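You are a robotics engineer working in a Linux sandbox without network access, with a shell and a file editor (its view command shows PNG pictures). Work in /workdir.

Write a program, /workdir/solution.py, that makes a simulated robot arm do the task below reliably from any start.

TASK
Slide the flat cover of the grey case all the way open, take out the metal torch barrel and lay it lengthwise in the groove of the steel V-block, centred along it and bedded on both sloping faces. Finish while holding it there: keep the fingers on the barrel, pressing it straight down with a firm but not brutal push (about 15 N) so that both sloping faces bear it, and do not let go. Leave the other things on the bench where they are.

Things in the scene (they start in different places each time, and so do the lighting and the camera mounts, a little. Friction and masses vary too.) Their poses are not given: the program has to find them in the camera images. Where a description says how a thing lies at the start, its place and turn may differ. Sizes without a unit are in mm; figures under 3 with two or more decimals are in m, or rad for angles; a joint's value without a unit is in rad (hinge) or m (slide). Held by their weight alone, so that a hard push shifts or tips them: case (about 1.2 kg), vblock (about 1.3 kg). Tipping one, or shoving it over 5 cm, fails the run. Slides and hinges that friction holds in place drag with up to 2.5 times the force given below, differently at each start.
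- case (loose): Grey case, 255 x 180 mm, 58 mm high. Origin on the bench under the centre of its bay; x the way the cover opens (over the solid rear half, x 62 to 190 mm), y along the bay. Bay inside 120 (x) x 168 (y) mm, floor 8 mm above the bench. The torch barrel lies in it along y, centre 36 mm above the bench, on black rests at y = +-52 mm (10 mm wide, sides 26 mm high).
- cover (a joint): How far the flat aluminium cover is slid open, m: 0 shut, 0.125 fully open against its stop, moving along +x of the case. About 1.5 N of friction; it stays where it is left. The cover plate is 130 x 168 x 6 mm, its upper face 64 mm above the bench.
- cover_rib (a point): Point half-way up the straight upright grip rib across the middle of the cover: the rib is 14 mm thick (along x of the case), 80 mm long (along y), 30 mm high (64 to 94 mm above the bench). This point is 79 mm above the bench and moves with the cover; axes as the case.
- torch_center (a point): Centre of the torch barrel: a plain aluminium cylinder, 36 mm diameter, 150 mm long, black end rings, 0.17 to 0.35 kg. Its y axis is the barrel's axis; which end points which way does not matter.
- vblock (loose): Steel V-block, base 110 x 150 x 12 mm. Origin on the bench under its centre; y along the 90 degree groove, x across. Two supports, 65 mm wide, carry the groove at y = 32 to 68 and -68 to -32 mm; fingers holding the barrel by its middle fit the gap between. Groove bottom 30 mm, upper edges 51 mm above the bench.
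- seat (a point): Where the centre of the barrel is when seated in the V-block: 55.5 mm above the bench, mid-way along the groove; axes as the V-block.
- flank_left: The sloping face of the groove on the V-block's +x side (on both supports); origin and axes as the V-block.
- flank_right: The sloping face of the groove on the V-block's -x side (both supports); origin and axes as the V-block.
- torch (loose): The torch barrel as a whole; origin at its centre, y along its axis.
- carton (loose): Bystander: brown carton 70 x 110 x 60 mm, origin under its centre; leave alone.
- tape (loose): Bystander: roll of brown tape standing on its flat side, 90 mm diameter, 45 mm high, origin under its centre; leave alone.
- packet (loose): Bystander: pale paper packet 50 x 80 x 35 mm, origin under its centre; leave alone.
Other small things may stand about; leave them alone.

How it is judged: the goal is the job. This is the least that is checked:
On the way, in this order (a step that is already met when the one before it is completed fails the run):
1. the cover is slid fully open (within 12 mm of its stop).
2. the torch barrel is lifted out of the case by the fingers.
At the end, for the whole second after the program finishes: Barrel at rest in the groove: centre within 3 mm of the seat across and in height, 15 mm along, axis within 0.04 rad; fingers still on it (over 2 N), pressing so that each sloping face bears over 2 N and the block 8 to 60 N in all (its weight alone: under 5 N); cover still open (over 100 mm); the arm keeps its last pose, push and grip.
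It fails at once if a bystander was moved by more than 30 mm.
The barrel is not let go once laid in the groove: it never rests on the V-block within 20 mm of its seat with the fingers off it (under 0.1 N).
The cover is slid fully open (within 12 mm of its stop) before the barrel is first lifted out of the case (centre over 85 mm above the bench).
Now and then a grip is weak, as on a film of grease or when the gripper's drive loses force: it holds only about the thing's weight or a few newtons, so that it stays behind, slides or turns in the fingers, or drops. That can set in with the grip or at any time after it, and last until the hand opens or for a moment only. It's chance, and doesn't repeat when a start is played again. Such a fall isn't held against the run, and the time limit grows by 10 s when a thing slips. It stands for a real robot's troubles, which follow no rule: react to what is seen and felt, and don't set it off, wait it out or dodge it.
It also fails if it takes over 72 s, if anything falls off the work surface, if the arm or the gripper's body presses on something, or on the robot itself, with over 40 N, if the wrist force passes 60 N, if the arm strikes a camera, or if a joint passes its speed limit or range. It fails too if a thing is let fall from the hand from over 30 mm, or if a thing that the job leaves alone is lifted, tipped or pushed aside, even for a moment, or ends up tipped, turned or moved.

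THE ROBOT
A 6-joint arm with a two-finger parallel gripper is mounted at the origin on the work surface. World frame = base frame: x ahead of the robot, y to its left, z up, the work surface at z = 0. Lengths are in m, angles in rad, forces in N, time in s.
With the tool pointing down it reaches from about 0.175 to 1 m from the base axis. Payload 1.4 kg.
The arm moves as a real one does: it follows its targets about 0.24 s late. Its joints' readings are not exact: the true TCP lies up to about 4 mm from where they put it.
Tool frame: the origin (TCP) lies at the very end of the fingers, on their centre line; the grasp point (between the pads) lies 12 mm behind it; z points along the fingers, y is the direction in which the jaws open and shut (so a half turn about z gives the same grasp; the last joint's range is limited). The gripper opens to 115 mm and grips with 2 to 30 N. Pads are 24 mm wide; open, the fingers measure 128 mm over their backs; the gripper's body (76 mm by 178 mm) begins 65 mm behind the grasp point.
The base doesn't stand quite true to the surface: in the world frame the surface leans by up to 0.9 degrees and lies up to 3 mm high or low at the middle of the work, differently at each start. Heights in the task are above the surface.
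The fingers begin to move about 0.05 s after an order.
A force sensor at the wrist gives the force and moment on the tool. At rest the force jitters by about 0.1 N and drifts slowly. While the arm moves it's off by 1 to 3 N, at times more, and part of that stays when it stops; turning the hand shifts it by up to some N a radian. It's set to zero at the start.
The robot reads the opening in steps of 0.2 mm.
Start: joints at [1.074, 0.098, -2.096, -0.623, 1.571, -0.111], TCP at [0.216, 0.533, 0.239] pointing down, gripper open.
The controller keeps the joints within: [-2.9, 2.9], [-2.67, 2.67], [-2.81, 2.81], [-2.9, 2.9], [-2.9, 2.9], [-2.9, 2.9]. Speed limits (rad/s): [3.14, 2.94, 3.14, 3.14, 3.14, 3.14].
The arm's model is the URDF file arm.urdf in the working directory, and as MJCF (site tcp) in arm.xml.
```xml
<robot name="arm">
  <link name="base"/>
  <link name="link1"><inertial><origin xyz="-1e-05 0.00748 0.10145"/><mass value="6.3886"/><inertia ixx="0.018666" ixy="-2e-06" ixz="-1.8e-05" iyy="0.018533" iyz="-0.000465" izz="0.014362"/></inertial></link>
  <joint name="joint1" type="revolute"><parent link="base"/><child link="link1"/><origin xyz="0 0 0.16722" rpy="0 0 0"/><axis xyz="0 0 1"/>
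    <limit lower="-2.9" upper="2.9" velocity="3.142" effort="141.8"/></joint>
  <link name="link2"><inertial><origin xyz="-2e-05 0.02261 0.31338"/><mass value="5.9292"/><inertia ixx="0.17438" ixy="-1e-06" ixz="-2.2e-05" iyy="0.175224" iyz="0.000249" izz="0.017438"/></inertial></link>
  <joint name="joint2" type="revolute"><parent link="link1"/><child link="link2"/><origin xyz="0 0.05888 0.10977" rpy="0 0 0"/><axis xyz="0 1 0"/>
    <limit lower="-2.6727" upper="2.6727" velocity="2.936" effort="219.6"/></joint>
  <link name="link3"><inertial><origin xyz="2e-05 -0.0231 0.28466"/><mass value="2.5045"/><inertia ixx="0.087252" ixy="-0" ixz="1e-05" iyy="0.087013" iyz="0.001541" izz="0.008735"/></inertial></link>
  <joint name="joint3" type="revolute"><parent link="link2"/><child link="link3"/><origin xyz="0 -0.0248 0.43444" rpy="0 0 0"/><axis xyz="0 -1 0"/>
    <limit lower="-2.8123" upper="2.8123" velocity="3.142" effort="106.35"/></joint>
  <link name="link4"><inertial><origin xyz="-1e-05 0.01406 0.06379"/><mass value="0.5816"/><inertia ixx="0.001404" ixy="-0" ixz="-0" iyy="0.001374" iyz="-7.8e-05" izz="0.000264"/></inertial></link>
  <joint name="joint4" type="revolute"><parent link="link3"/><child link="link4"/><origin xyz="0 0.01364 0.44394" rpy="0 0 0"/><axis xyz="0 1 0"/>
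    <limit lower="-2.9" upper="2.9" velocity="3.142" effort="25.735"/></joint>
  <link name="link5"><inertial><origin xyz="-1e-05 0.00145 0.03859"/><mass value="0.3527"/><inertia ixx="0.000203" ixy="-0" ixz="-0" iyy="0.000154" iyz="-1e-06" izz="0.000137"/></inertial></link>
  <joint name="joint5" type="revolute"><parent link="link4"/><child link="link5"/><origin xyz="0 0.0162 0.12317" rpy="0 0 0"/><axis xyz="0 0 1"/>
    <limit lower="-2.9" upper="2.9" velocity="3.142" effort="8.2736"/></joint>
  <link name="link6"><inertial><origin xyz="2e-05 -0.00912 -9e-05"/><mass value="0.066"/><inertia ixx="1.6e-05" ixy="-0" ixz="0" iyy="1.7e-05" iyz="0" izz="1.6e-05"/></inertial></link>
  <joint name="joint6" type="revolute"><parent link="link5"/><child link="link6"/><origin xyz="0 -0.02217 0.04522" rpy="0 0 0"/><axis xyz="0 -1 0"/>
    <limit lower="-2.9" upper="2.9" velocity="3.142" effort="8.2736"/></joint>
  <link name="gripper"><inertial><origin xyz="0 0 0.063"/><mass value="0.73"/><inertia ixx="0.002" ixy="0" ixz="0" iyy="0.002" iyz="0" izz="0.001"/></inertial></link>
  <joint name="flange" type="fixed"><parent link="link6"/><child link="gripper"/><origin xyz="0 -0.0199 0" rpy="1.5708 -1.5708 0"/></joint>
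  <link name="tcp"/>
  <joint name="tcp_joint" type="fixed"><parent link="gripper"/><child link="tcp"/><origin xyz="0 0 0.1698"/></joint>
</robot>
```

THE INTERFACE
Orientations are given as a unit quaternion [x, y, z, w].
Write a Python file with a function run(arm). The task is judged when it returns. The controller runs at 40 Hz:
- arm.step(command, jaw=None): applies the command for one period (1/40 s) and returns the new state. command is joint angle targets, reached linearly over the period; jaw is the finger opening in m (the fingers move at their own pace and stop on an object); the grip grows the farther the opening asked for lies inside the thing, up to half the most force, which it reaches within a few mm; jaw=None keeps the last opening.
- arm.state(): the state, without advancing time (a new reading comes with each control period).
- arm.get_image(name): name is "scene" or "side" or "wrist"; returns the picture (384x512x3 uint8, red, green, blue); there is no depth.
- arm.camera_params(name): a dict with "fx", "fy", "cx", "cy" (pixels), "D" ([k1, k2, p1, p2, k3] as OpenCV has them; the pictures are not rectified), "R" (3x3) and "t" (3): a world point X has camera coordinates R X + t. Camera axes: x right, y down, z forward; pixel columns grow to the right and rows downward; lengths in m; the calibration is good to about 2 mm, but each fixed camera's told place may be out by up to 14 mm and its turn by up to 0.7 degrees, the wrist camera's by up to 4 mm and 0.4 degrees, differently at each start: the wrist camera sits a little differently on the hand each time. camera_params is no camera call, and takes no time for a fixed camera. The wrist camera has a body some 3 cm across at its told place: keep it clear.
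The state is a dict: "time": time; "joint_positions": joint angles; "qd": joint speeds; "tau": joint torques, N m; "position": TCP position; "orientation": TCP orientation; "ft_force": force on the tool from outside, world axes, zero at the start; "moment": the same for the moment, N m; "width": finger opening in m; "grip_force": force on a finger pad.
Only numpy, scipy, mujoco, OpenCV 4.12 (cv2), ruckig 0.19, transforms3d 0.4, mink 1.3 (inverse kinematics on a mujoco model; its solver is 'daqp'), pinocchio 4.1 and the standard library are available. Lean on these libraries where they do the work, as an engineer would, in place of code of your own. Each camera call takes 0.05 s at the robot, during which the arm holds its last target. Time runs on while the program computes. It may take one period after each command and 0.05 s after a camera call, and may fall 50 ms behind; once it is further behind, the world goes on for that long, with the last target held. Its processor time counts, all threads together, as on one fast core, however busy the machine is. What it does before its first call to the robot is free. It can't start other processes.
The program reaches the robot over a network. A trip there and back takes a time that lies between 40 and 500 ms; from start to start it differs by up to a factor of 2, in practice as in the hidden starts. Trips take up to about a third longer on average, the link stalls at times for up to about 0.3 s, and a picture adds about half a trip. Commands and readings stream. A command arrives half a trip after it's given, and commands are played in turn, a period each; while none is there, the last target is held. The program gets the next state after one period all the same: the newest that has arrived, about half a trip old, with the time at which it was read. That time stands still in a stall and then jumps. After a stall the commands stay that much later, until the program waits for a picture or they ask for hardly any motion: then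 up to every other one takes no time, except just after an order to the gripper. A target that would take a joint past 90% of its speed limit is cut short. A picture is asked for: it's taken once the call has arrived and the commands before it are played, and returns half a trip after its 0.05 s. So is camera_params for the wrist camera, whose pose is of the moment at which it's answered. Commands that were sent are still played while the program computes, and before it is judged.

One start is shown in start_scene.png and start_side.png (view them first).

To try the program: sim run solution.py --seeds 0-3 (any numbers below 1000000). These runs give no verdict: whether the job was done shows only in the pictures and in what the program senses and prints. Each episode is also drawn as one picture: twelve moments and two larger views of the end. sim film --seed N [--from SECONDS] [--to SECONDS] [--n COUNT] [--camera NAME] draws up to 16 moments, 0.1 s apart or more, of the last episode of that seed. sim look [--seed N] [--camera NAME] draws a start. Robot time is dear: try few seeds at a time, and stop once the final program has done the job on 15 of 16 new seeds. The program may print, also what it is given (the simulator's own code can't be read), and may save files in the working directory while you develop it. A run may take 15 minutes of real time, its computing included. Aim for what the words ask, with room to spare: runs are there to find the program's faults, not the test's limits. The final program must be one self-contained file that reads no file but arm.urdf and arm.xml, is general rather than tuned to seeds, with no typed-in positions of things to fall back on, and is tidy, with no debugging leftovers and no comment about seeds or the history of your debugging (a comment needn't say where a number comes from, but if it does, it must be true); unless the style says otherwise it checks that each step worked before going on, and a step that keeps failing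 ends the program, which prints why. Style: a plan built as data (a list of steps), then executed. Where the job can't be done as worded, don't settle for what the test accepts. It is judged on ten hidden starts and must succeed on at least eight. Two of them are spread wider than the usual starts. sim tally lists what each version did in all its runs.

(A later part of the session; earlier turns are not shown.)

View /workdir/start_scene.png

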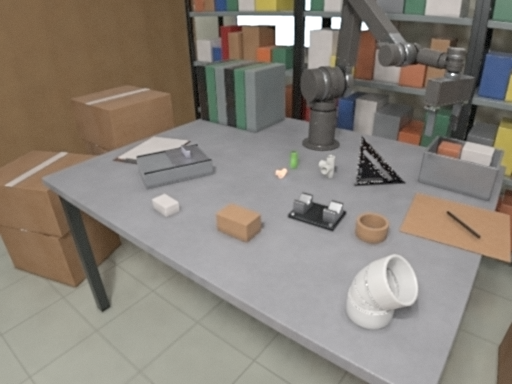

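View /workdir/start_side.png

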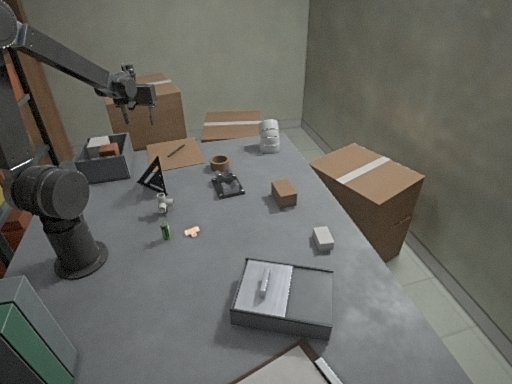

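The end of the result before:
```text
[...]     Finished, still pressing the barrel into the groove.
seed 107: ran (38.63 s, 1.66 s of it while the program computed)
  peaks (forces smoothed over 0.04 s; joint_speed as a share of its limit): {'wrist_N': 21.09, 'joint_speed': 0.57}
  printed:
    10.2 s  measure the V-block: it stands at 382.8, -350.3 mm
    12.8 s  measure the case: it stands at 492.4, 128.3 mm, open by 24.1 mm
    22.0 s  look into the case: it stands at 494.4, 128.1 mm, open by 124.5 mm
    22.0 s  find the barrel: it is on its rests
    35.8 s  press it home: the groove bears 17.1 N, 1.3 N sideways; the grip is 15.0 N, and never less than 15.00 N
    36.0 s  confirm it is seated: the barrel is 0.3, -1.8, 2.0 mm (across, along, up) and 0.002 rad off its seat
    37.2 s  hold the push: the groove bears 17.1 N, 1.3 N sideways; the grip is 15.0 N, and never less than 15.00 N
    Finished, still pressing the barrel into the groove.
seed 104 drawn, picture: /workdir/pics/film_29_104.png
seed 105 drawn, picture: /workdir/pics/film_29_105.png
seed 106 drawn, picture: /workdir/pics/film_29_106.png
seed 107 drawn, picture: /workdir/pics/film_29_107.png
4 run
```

```bash
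cd /workdir && cat > dev/ends.py <<'E'
import sys,cv2,glob,os,numpy as np
rows=[]
for s in sys.argv[1:]:
    f=max(glob.glob(f'pics/film_*_{s}.png'),key=os.path.getmtime); im=cv2.imread(f)
    first,last=im[:225,:300],im[450:675,900:]
    up=lambda a:cv2.resize(a,(500,375),interpolation=cv2.INTER_CUBIC)
    r=np.hstack([up(first),up(last),up(im[675:,:600]),up(im[675:,600:])]); cv2.putText(r,s,(5,45),0,.8,(0,255,255),2); rows.append(r)
cv2.imwrite('dev/ends.png',np.vstack(rows))
E
python dev/ends.py 104 105 106 107
```

View /workdir/dev/ends.png

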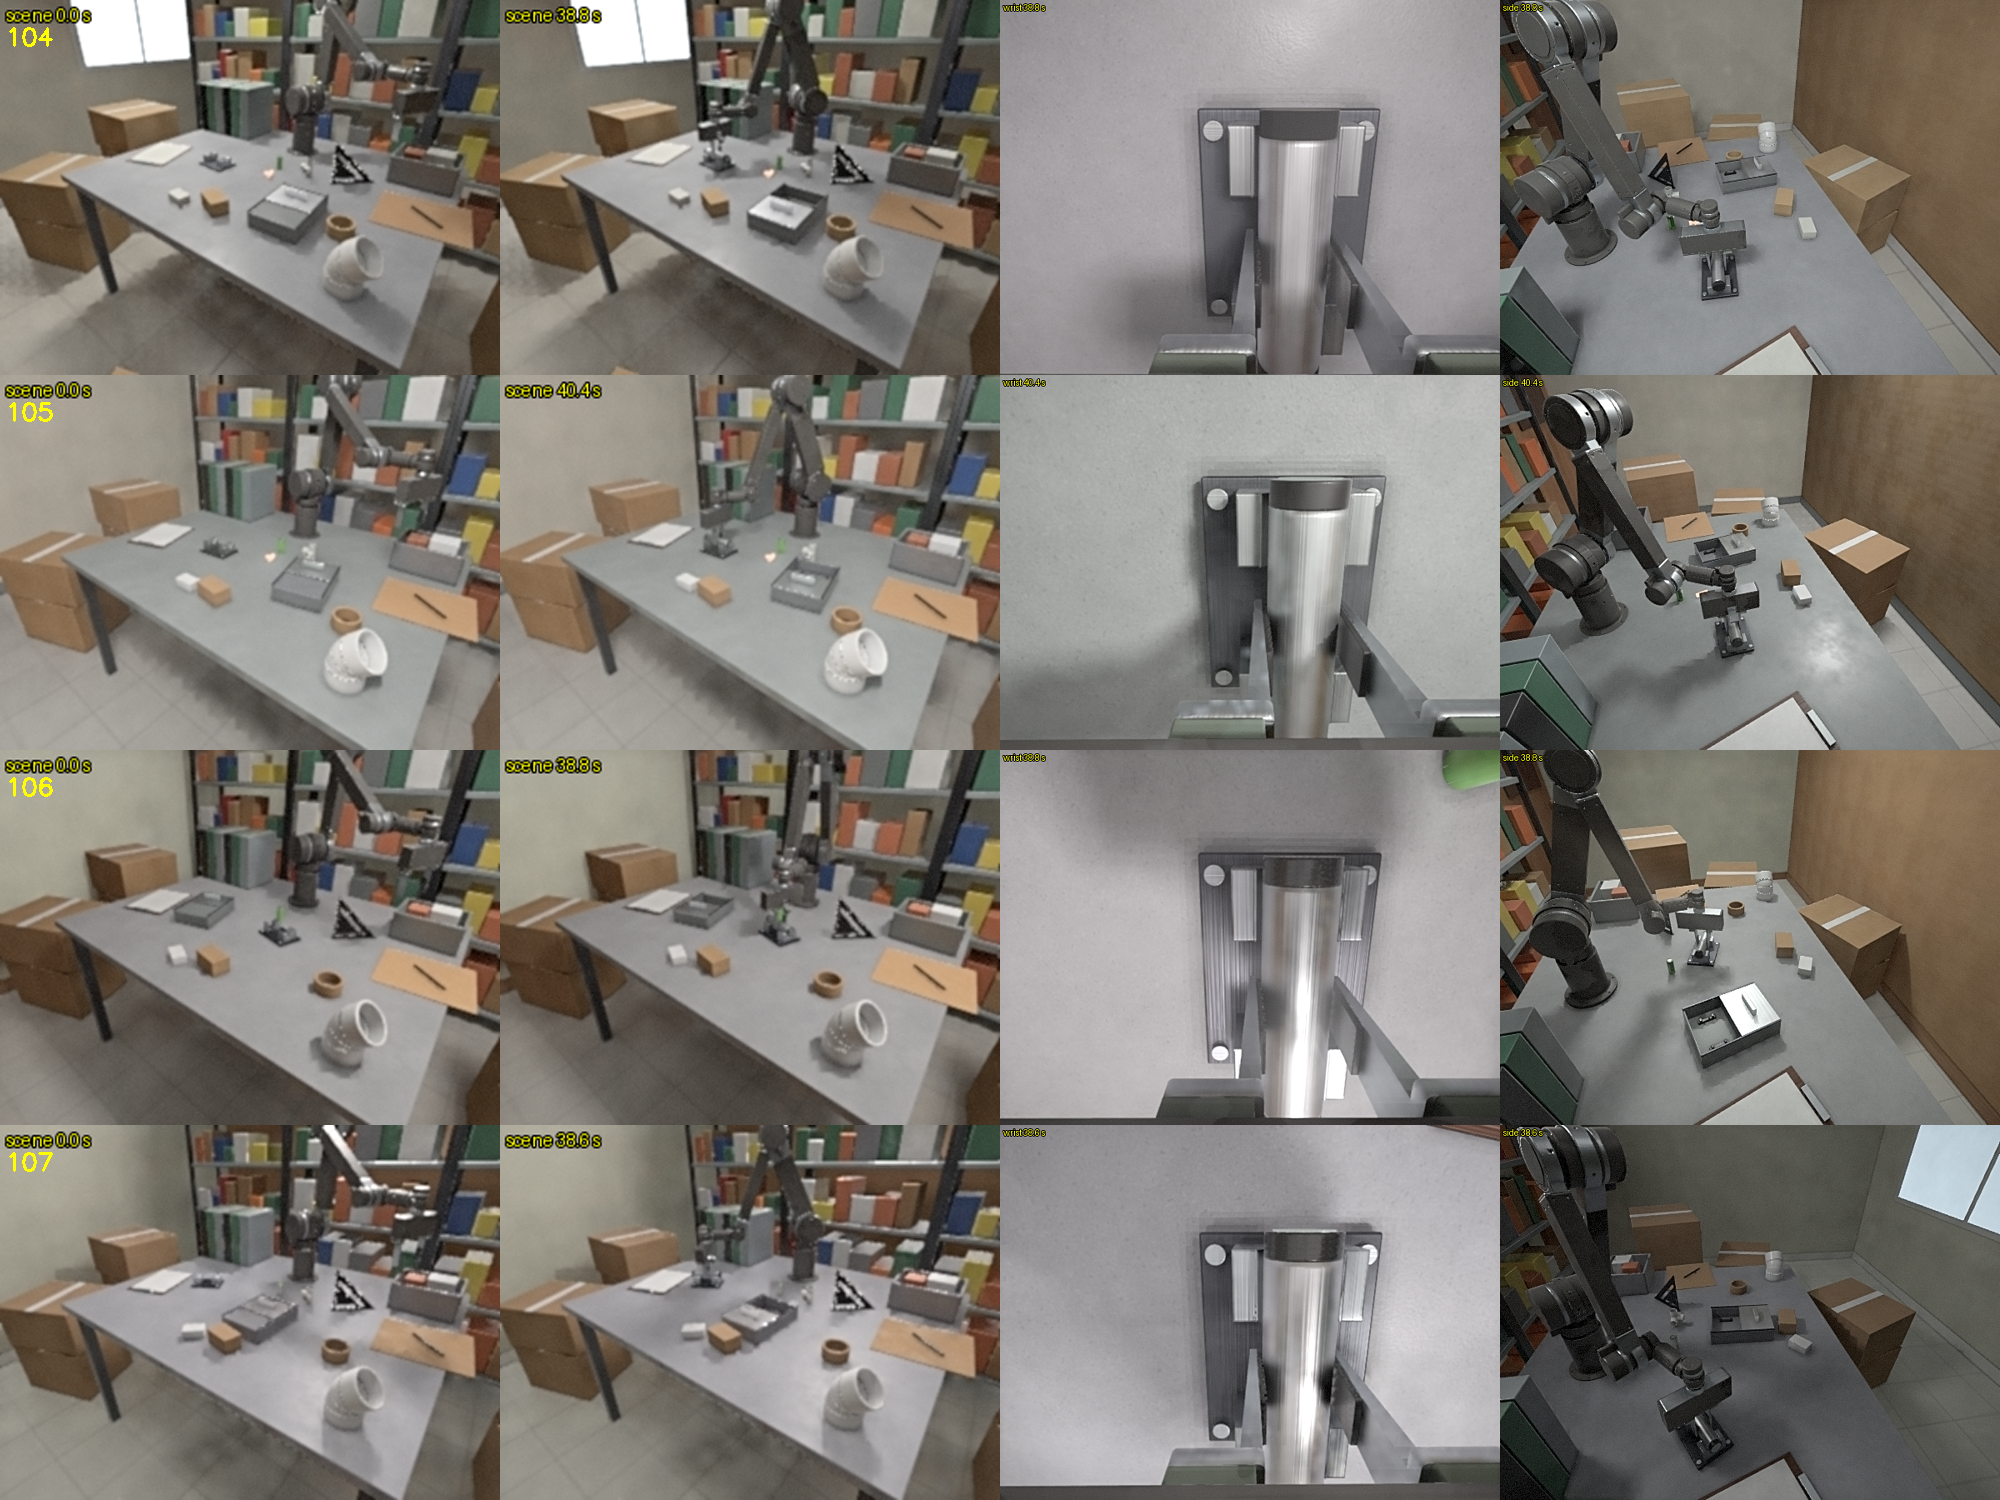

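```bash
cd /workdir && sim run solution.py --seeds 108-111 | grep -v ": done$"; python dev/ends.py 108 109 110 111
```

View /workdir/dev/ends.png

```text
seed 108: ran (37.9 s, 1.57 s of it while the program computed)
  peaks (forces smoothed over 0.04 s; joint_speed as a share of its limit): {'wrist_N': 17.8, 'joint_speed': 0.57}
  printed:
    10.2 s  measure the V-block: it stands at 369.3, -309.5 mm
    12.9 s  measure the case: it stands at 563.7, 195.9 mm, open by 18.0 mm
    21.4 s  look into the case: it stands at 566.6, 195.0 mm, open by 124.5 mm
    21.4 s  find the barrel: it is on its rests
    35.8 s  press it home: the groove bears 17.3 N, 0.6 N sideways; the grip is 15.0 N, and never less than 15.00 N
    35.9 s  confirm it is seated: the barrel is -0.7, -0.5, 1.4 mm (across, along, up) and 0.002 rad off its seat
    36.5 s  hold the push: the groove bears 17.4 N, 0.6 N sideways; the grip is 15.0 N, and never less than 15.00 N
    Finished, still pressing the barrel into the groove.
seed 109: ran (38.0 s, 1.62 s of it while the program computed)
  peaks (forces smoothed over 0.04 s; joint_speed as a share of its limit): {'wrist_N': 17.35, 'joint_speed': 0.61}
  printed:
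    10.8 s  measure the V-block: it stands at 412.6, 240.3 mm
    13.4 s  measure the case: it stands at 399.9, -222.7 mm, open by 29.1 mm
    22.5 s  look into the case: it stands at 403.0, -223.8 mm, open by 124.6 mm
    22.5 s  find the barrel: it is on its rests
    35.9 s  press it home: the groove bears 17.4 N, 0.9 N sideways; the grip is 15.0 N, and never less than 15.00 N
    36.0 s  confirm it is seated: the barrel is 0.2, -0.1, 1.7 mm (across, along, up) and 0.002 rad off its seat
    36.6 s  hold the push: the groove bears 17.4 N, 0.9 N sideways; the grip is 15.0 N, and never less than 15.00 N
    Finished, still pressing the barrel into the groove.
seed 110: ran (40.4 s, 1.48 s of it while the program computed)
  peaks (forces smoothed over 0.04 s; joint_speed as a share of its limit): {'wrist_N': 21.1, 'joint_speed': 0.67}
  printed:
    10.8 s  measure the V-block: it stands at 447.4, 189.5 mm
    13.4 s  measure the case: it stands at 387.8, -281.3 mm, open by 12.7 mm
    23.0 s  look into the case: it stands at 391.8, -281.6 mm, open by 122.5 mm
    23.0 s  find the barrel: it is on its rests
    37.1 s  press it home: the groove bears 17.0 N, 1.3 N sideways; the grip is 15.0 N, and never less than 15.00 N
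    37.3 s  confirm it is seated: the barrel is -0.9, 0.8, 0.8 mm (across, along, up) and 0.001 rad off its seat
    39.0 s  hold the push: the groove bears 17.1 N, 1.2 N sideways; the grip is 15.0 N, and never less than 15.00 N
    Finished, still pressing the barrel into the groove.
seed 111: ran (37.29 s, 1.52 s of it while the program computed)
  peaks (forces smoothed over 0.04 s; joint_speed as a share of its limit): {'wrist_N': 17.94, 'joint_speed': 0.57}
  printed:
     9.8 s  measure the V-block: it stands at 545.3, -310.8 mm
    12.7 s  measure the case: it stands at 437.5, 276.4 mm, open by 6.2 mm
    22.5 s  look into the case: it stands at 440.6, 276.7 mm, open by 124.7 mm
    22.5 s  find the barrel: it is on its rests
    35.2 s  press it home: the groove bears 17.5 N, 1.3 N sideways; the grip is 15.0 N, and never less than 15.00 N
    35.3 s  confirm it is seated: the barrel is 0.8, -0.7, 3.0 mm (across, along, up) and 0.011 rad off its seat
    35.9 s  hold the push: the groove bears 17.5 N, 1.3 N sideways; the grip is 15.0 N, and never less than 15.00 N
    Finished, still pressing the barrel into the groove.
seed 108 drawn, picture: /workdir/pics/film_33_108.png
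seed 109 drawn, picture: /workdir/pics/film_33_109.png
seed 110 drawn, picture: /workdir/pics/film_33_110.png
seed 111 drawn, picture: /workdir/pics/film_33_111.png
4 run
```

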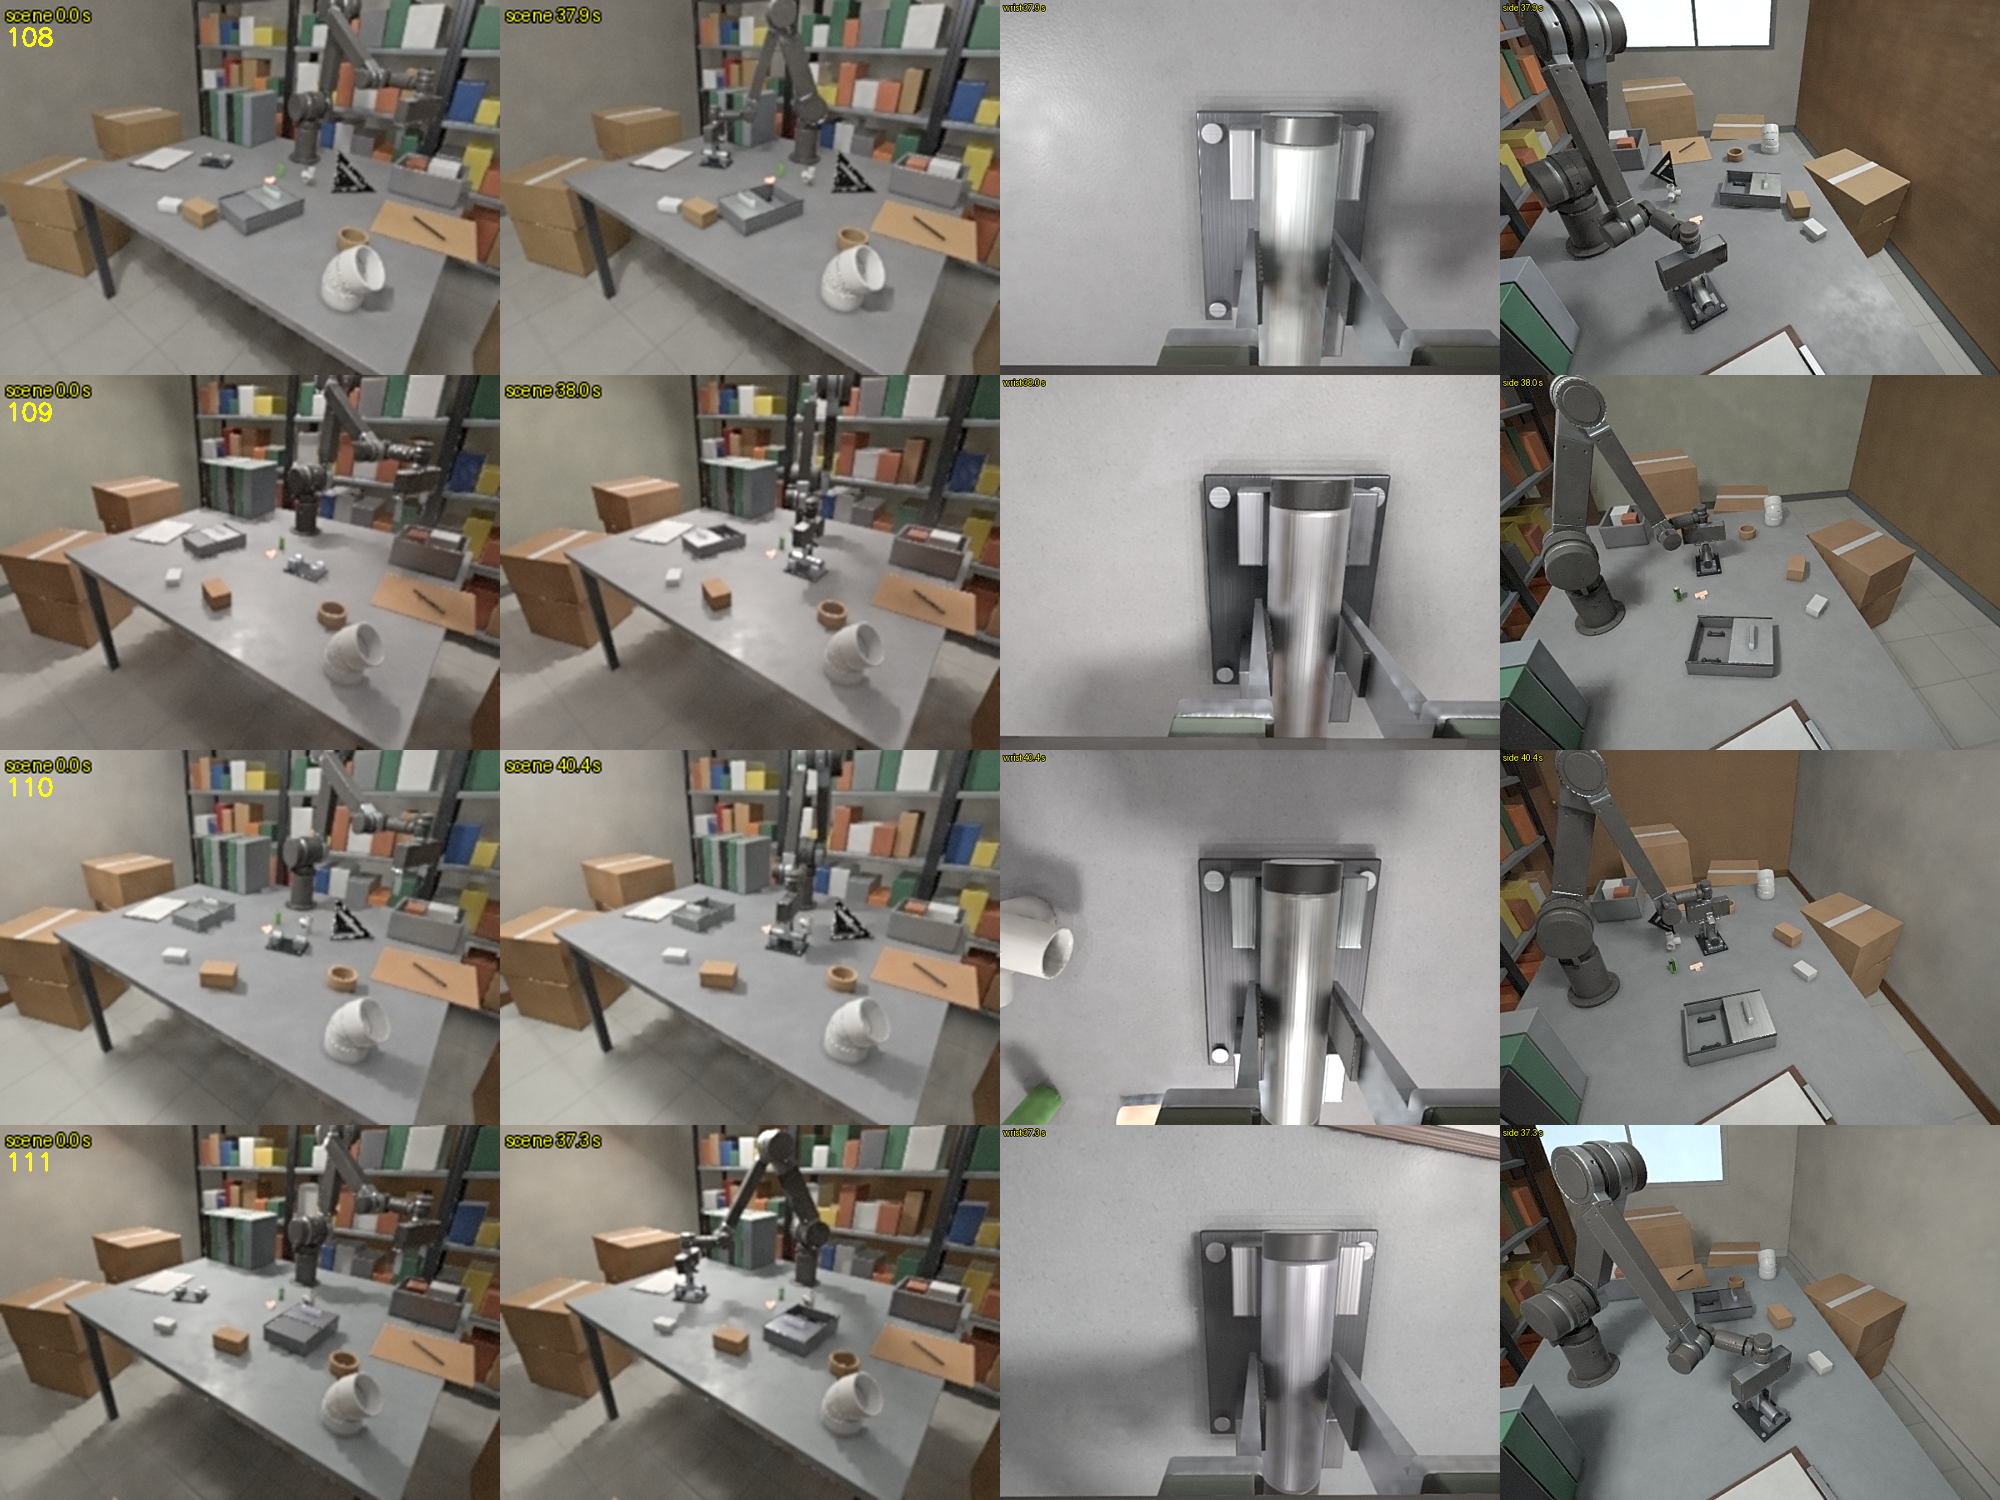

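```bash
cd /workdir && sim run solution.py --seeds 112-115 | grep -v ": done$"; python dev/ends.py 112 113 114 115
```

View /workdir/dev/ends.png

```text
seed 112: ran (42.09 s, 1.52 s of it while the program computed)
  peaks (forces smoothed over 0.04 s; joint_speed as a share of its limit): {'wrist_N': 18.59, 'joint_speed': 0.71}
  printed:
    10.3 s  measure the V-block: it stands at 421.0, -320.5 mm
    13.2 s  measure the case: it stands at 458.9, 273.7 mm, open by 20.8 mm
    22.8 s  look into the case: it stands at 463.5, 273.7 mm, open by 122.3 mm
    22.8 s  find the barrel: it is on its rests
    26.2 s  try the grip: FAILED, the barrel slides in the fingers
    39.1 s  press it home: the groove bears 17.1 N, 1.4 N sideways; the grip is 15.0 N, and never less than 15.00 N
    39.3 s  confirm it is seated: the barrel is 0.8, 0.5, 3.5 mm (across, along, up) and 0.005 rad off its seat
    40.7 s  hold the push: the groove bears 17.1 N, 1.4 N sideways; the grip is 15.0 N, and never less than 15.00 N
    Finished, still pressing the barrel into the groove.
seed 113: ran (37.69 s, 1.63 s of it while the program computed)
  peaks (forces smoothed over 0.04 s; joint_speed as a share of its limit): {'wrist_N': 17.69, 'joint_speed': 0.6}
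  printed:
    10.1 s  measure the V-block: it stands at 540.9, -127.8 mm
    12.3 s  measure the case: it stands at 562.0, 245.9 mm, open by 21.0 mm
    21.7 s  look into the case: it stands at 563.7, 245.6 mm, open by 124.7 mm
    21.7 s  find the barrel: it is on its rests
    35.6 s  press it home: the groove bears 18.5 N, 0.6 N sideways; the grip is 15.0 N, and never less than 15.00 N
    35.7 s  confirm it is seated: the barrel is -0.5, 0.5, 2.1 mm (across, along, up) and 0.001 rad off its seat
    36.3 s  hold the push: the groove bears 18.8 N, 0.5 N sideways; the grip is 15.0 N, and never less than 15.00 N
    Finished, still pressing the barrel into the groove.
seed 114: ran (37.06 s, 1.56 s of it while the program computed)
  peaks (forces smoothed over 0.04 s; joint_speed as a share of its limit): {'wrist_N': 17.55, 'joint_speed': 0.72}
  printed:
    10.5 s  measure the V-block: it stands at 532.1, 138.8 mm
    12.4 s  measure the case: it stands at 543.5, -66.8 mm, open by 3.7 mm
    21.3 s  look into the case: it stands at 547.2, -66.3 mm, open by 124.0 mm
    21.3 s  find the barrel: it is on its rests
    34.9 s  press it home: the groove bears 17.3 N, 0.8 N sideways; the grip is 15.0 N, and never less than 15.00 N
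    35.1 s  confirm it is seated: the barrel is -0.8, 1.5, 1.7 mm (across, along, up) and 0.006 rad off its seat
    35.7 s  hold the push: the groove bears 17.4 N, 0.8 N sideways; the grip is 15.0 N, and never less than 15.00 N
    Finished, still pressing the barrel into the groove.
seed 115: ran (38.83 s, 1.68 s of it while the program computed)
  peaks (forces smoothed over 0.04 s; joint_speed as a share of its limit): {'wrist_N': 18.1, 'joint_speed': 0.61}
  printed:
    10.7 s  measure the V-block: it stands at 394.6, 264.2 mm
    13.6 s  measure the case: it stands at 540.0, -298.4 mm, open by 12.3 mm
    22.9 s  look into the case: it stands at 546.4, -298.1 mm, open by 124.5 mm
    22.9 s  find the barrel: it is on its rests
    36.7 s  press it home: the groove bears 17.5 N, 0.9 N sideways; the grip is 15.0 N, and never less than 15.00 N
    36.9 s  confirm it is seated: the barrel is 0.1, 0.4, 1.9 mm (across, along, up) and 0.003 rad off its seat
    37.5 s  hold the push: the groove bears 17.5 N, 0.9 N sideways; the grip is 15.0 N, and never less than 15.00 N
    Finished, still pressing the barrel into the groove.
seed 112 drawn, picture: /workdir/pics/film_37_112.png
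seed 113 drawn, picture: /workdir/pics/film_37_113.png
seed 114 drawn, picture: /workdir/pics/film_37_114.png
seed 115 drawn, picture: /workdir/pics/film_37_115.png
4 run
```

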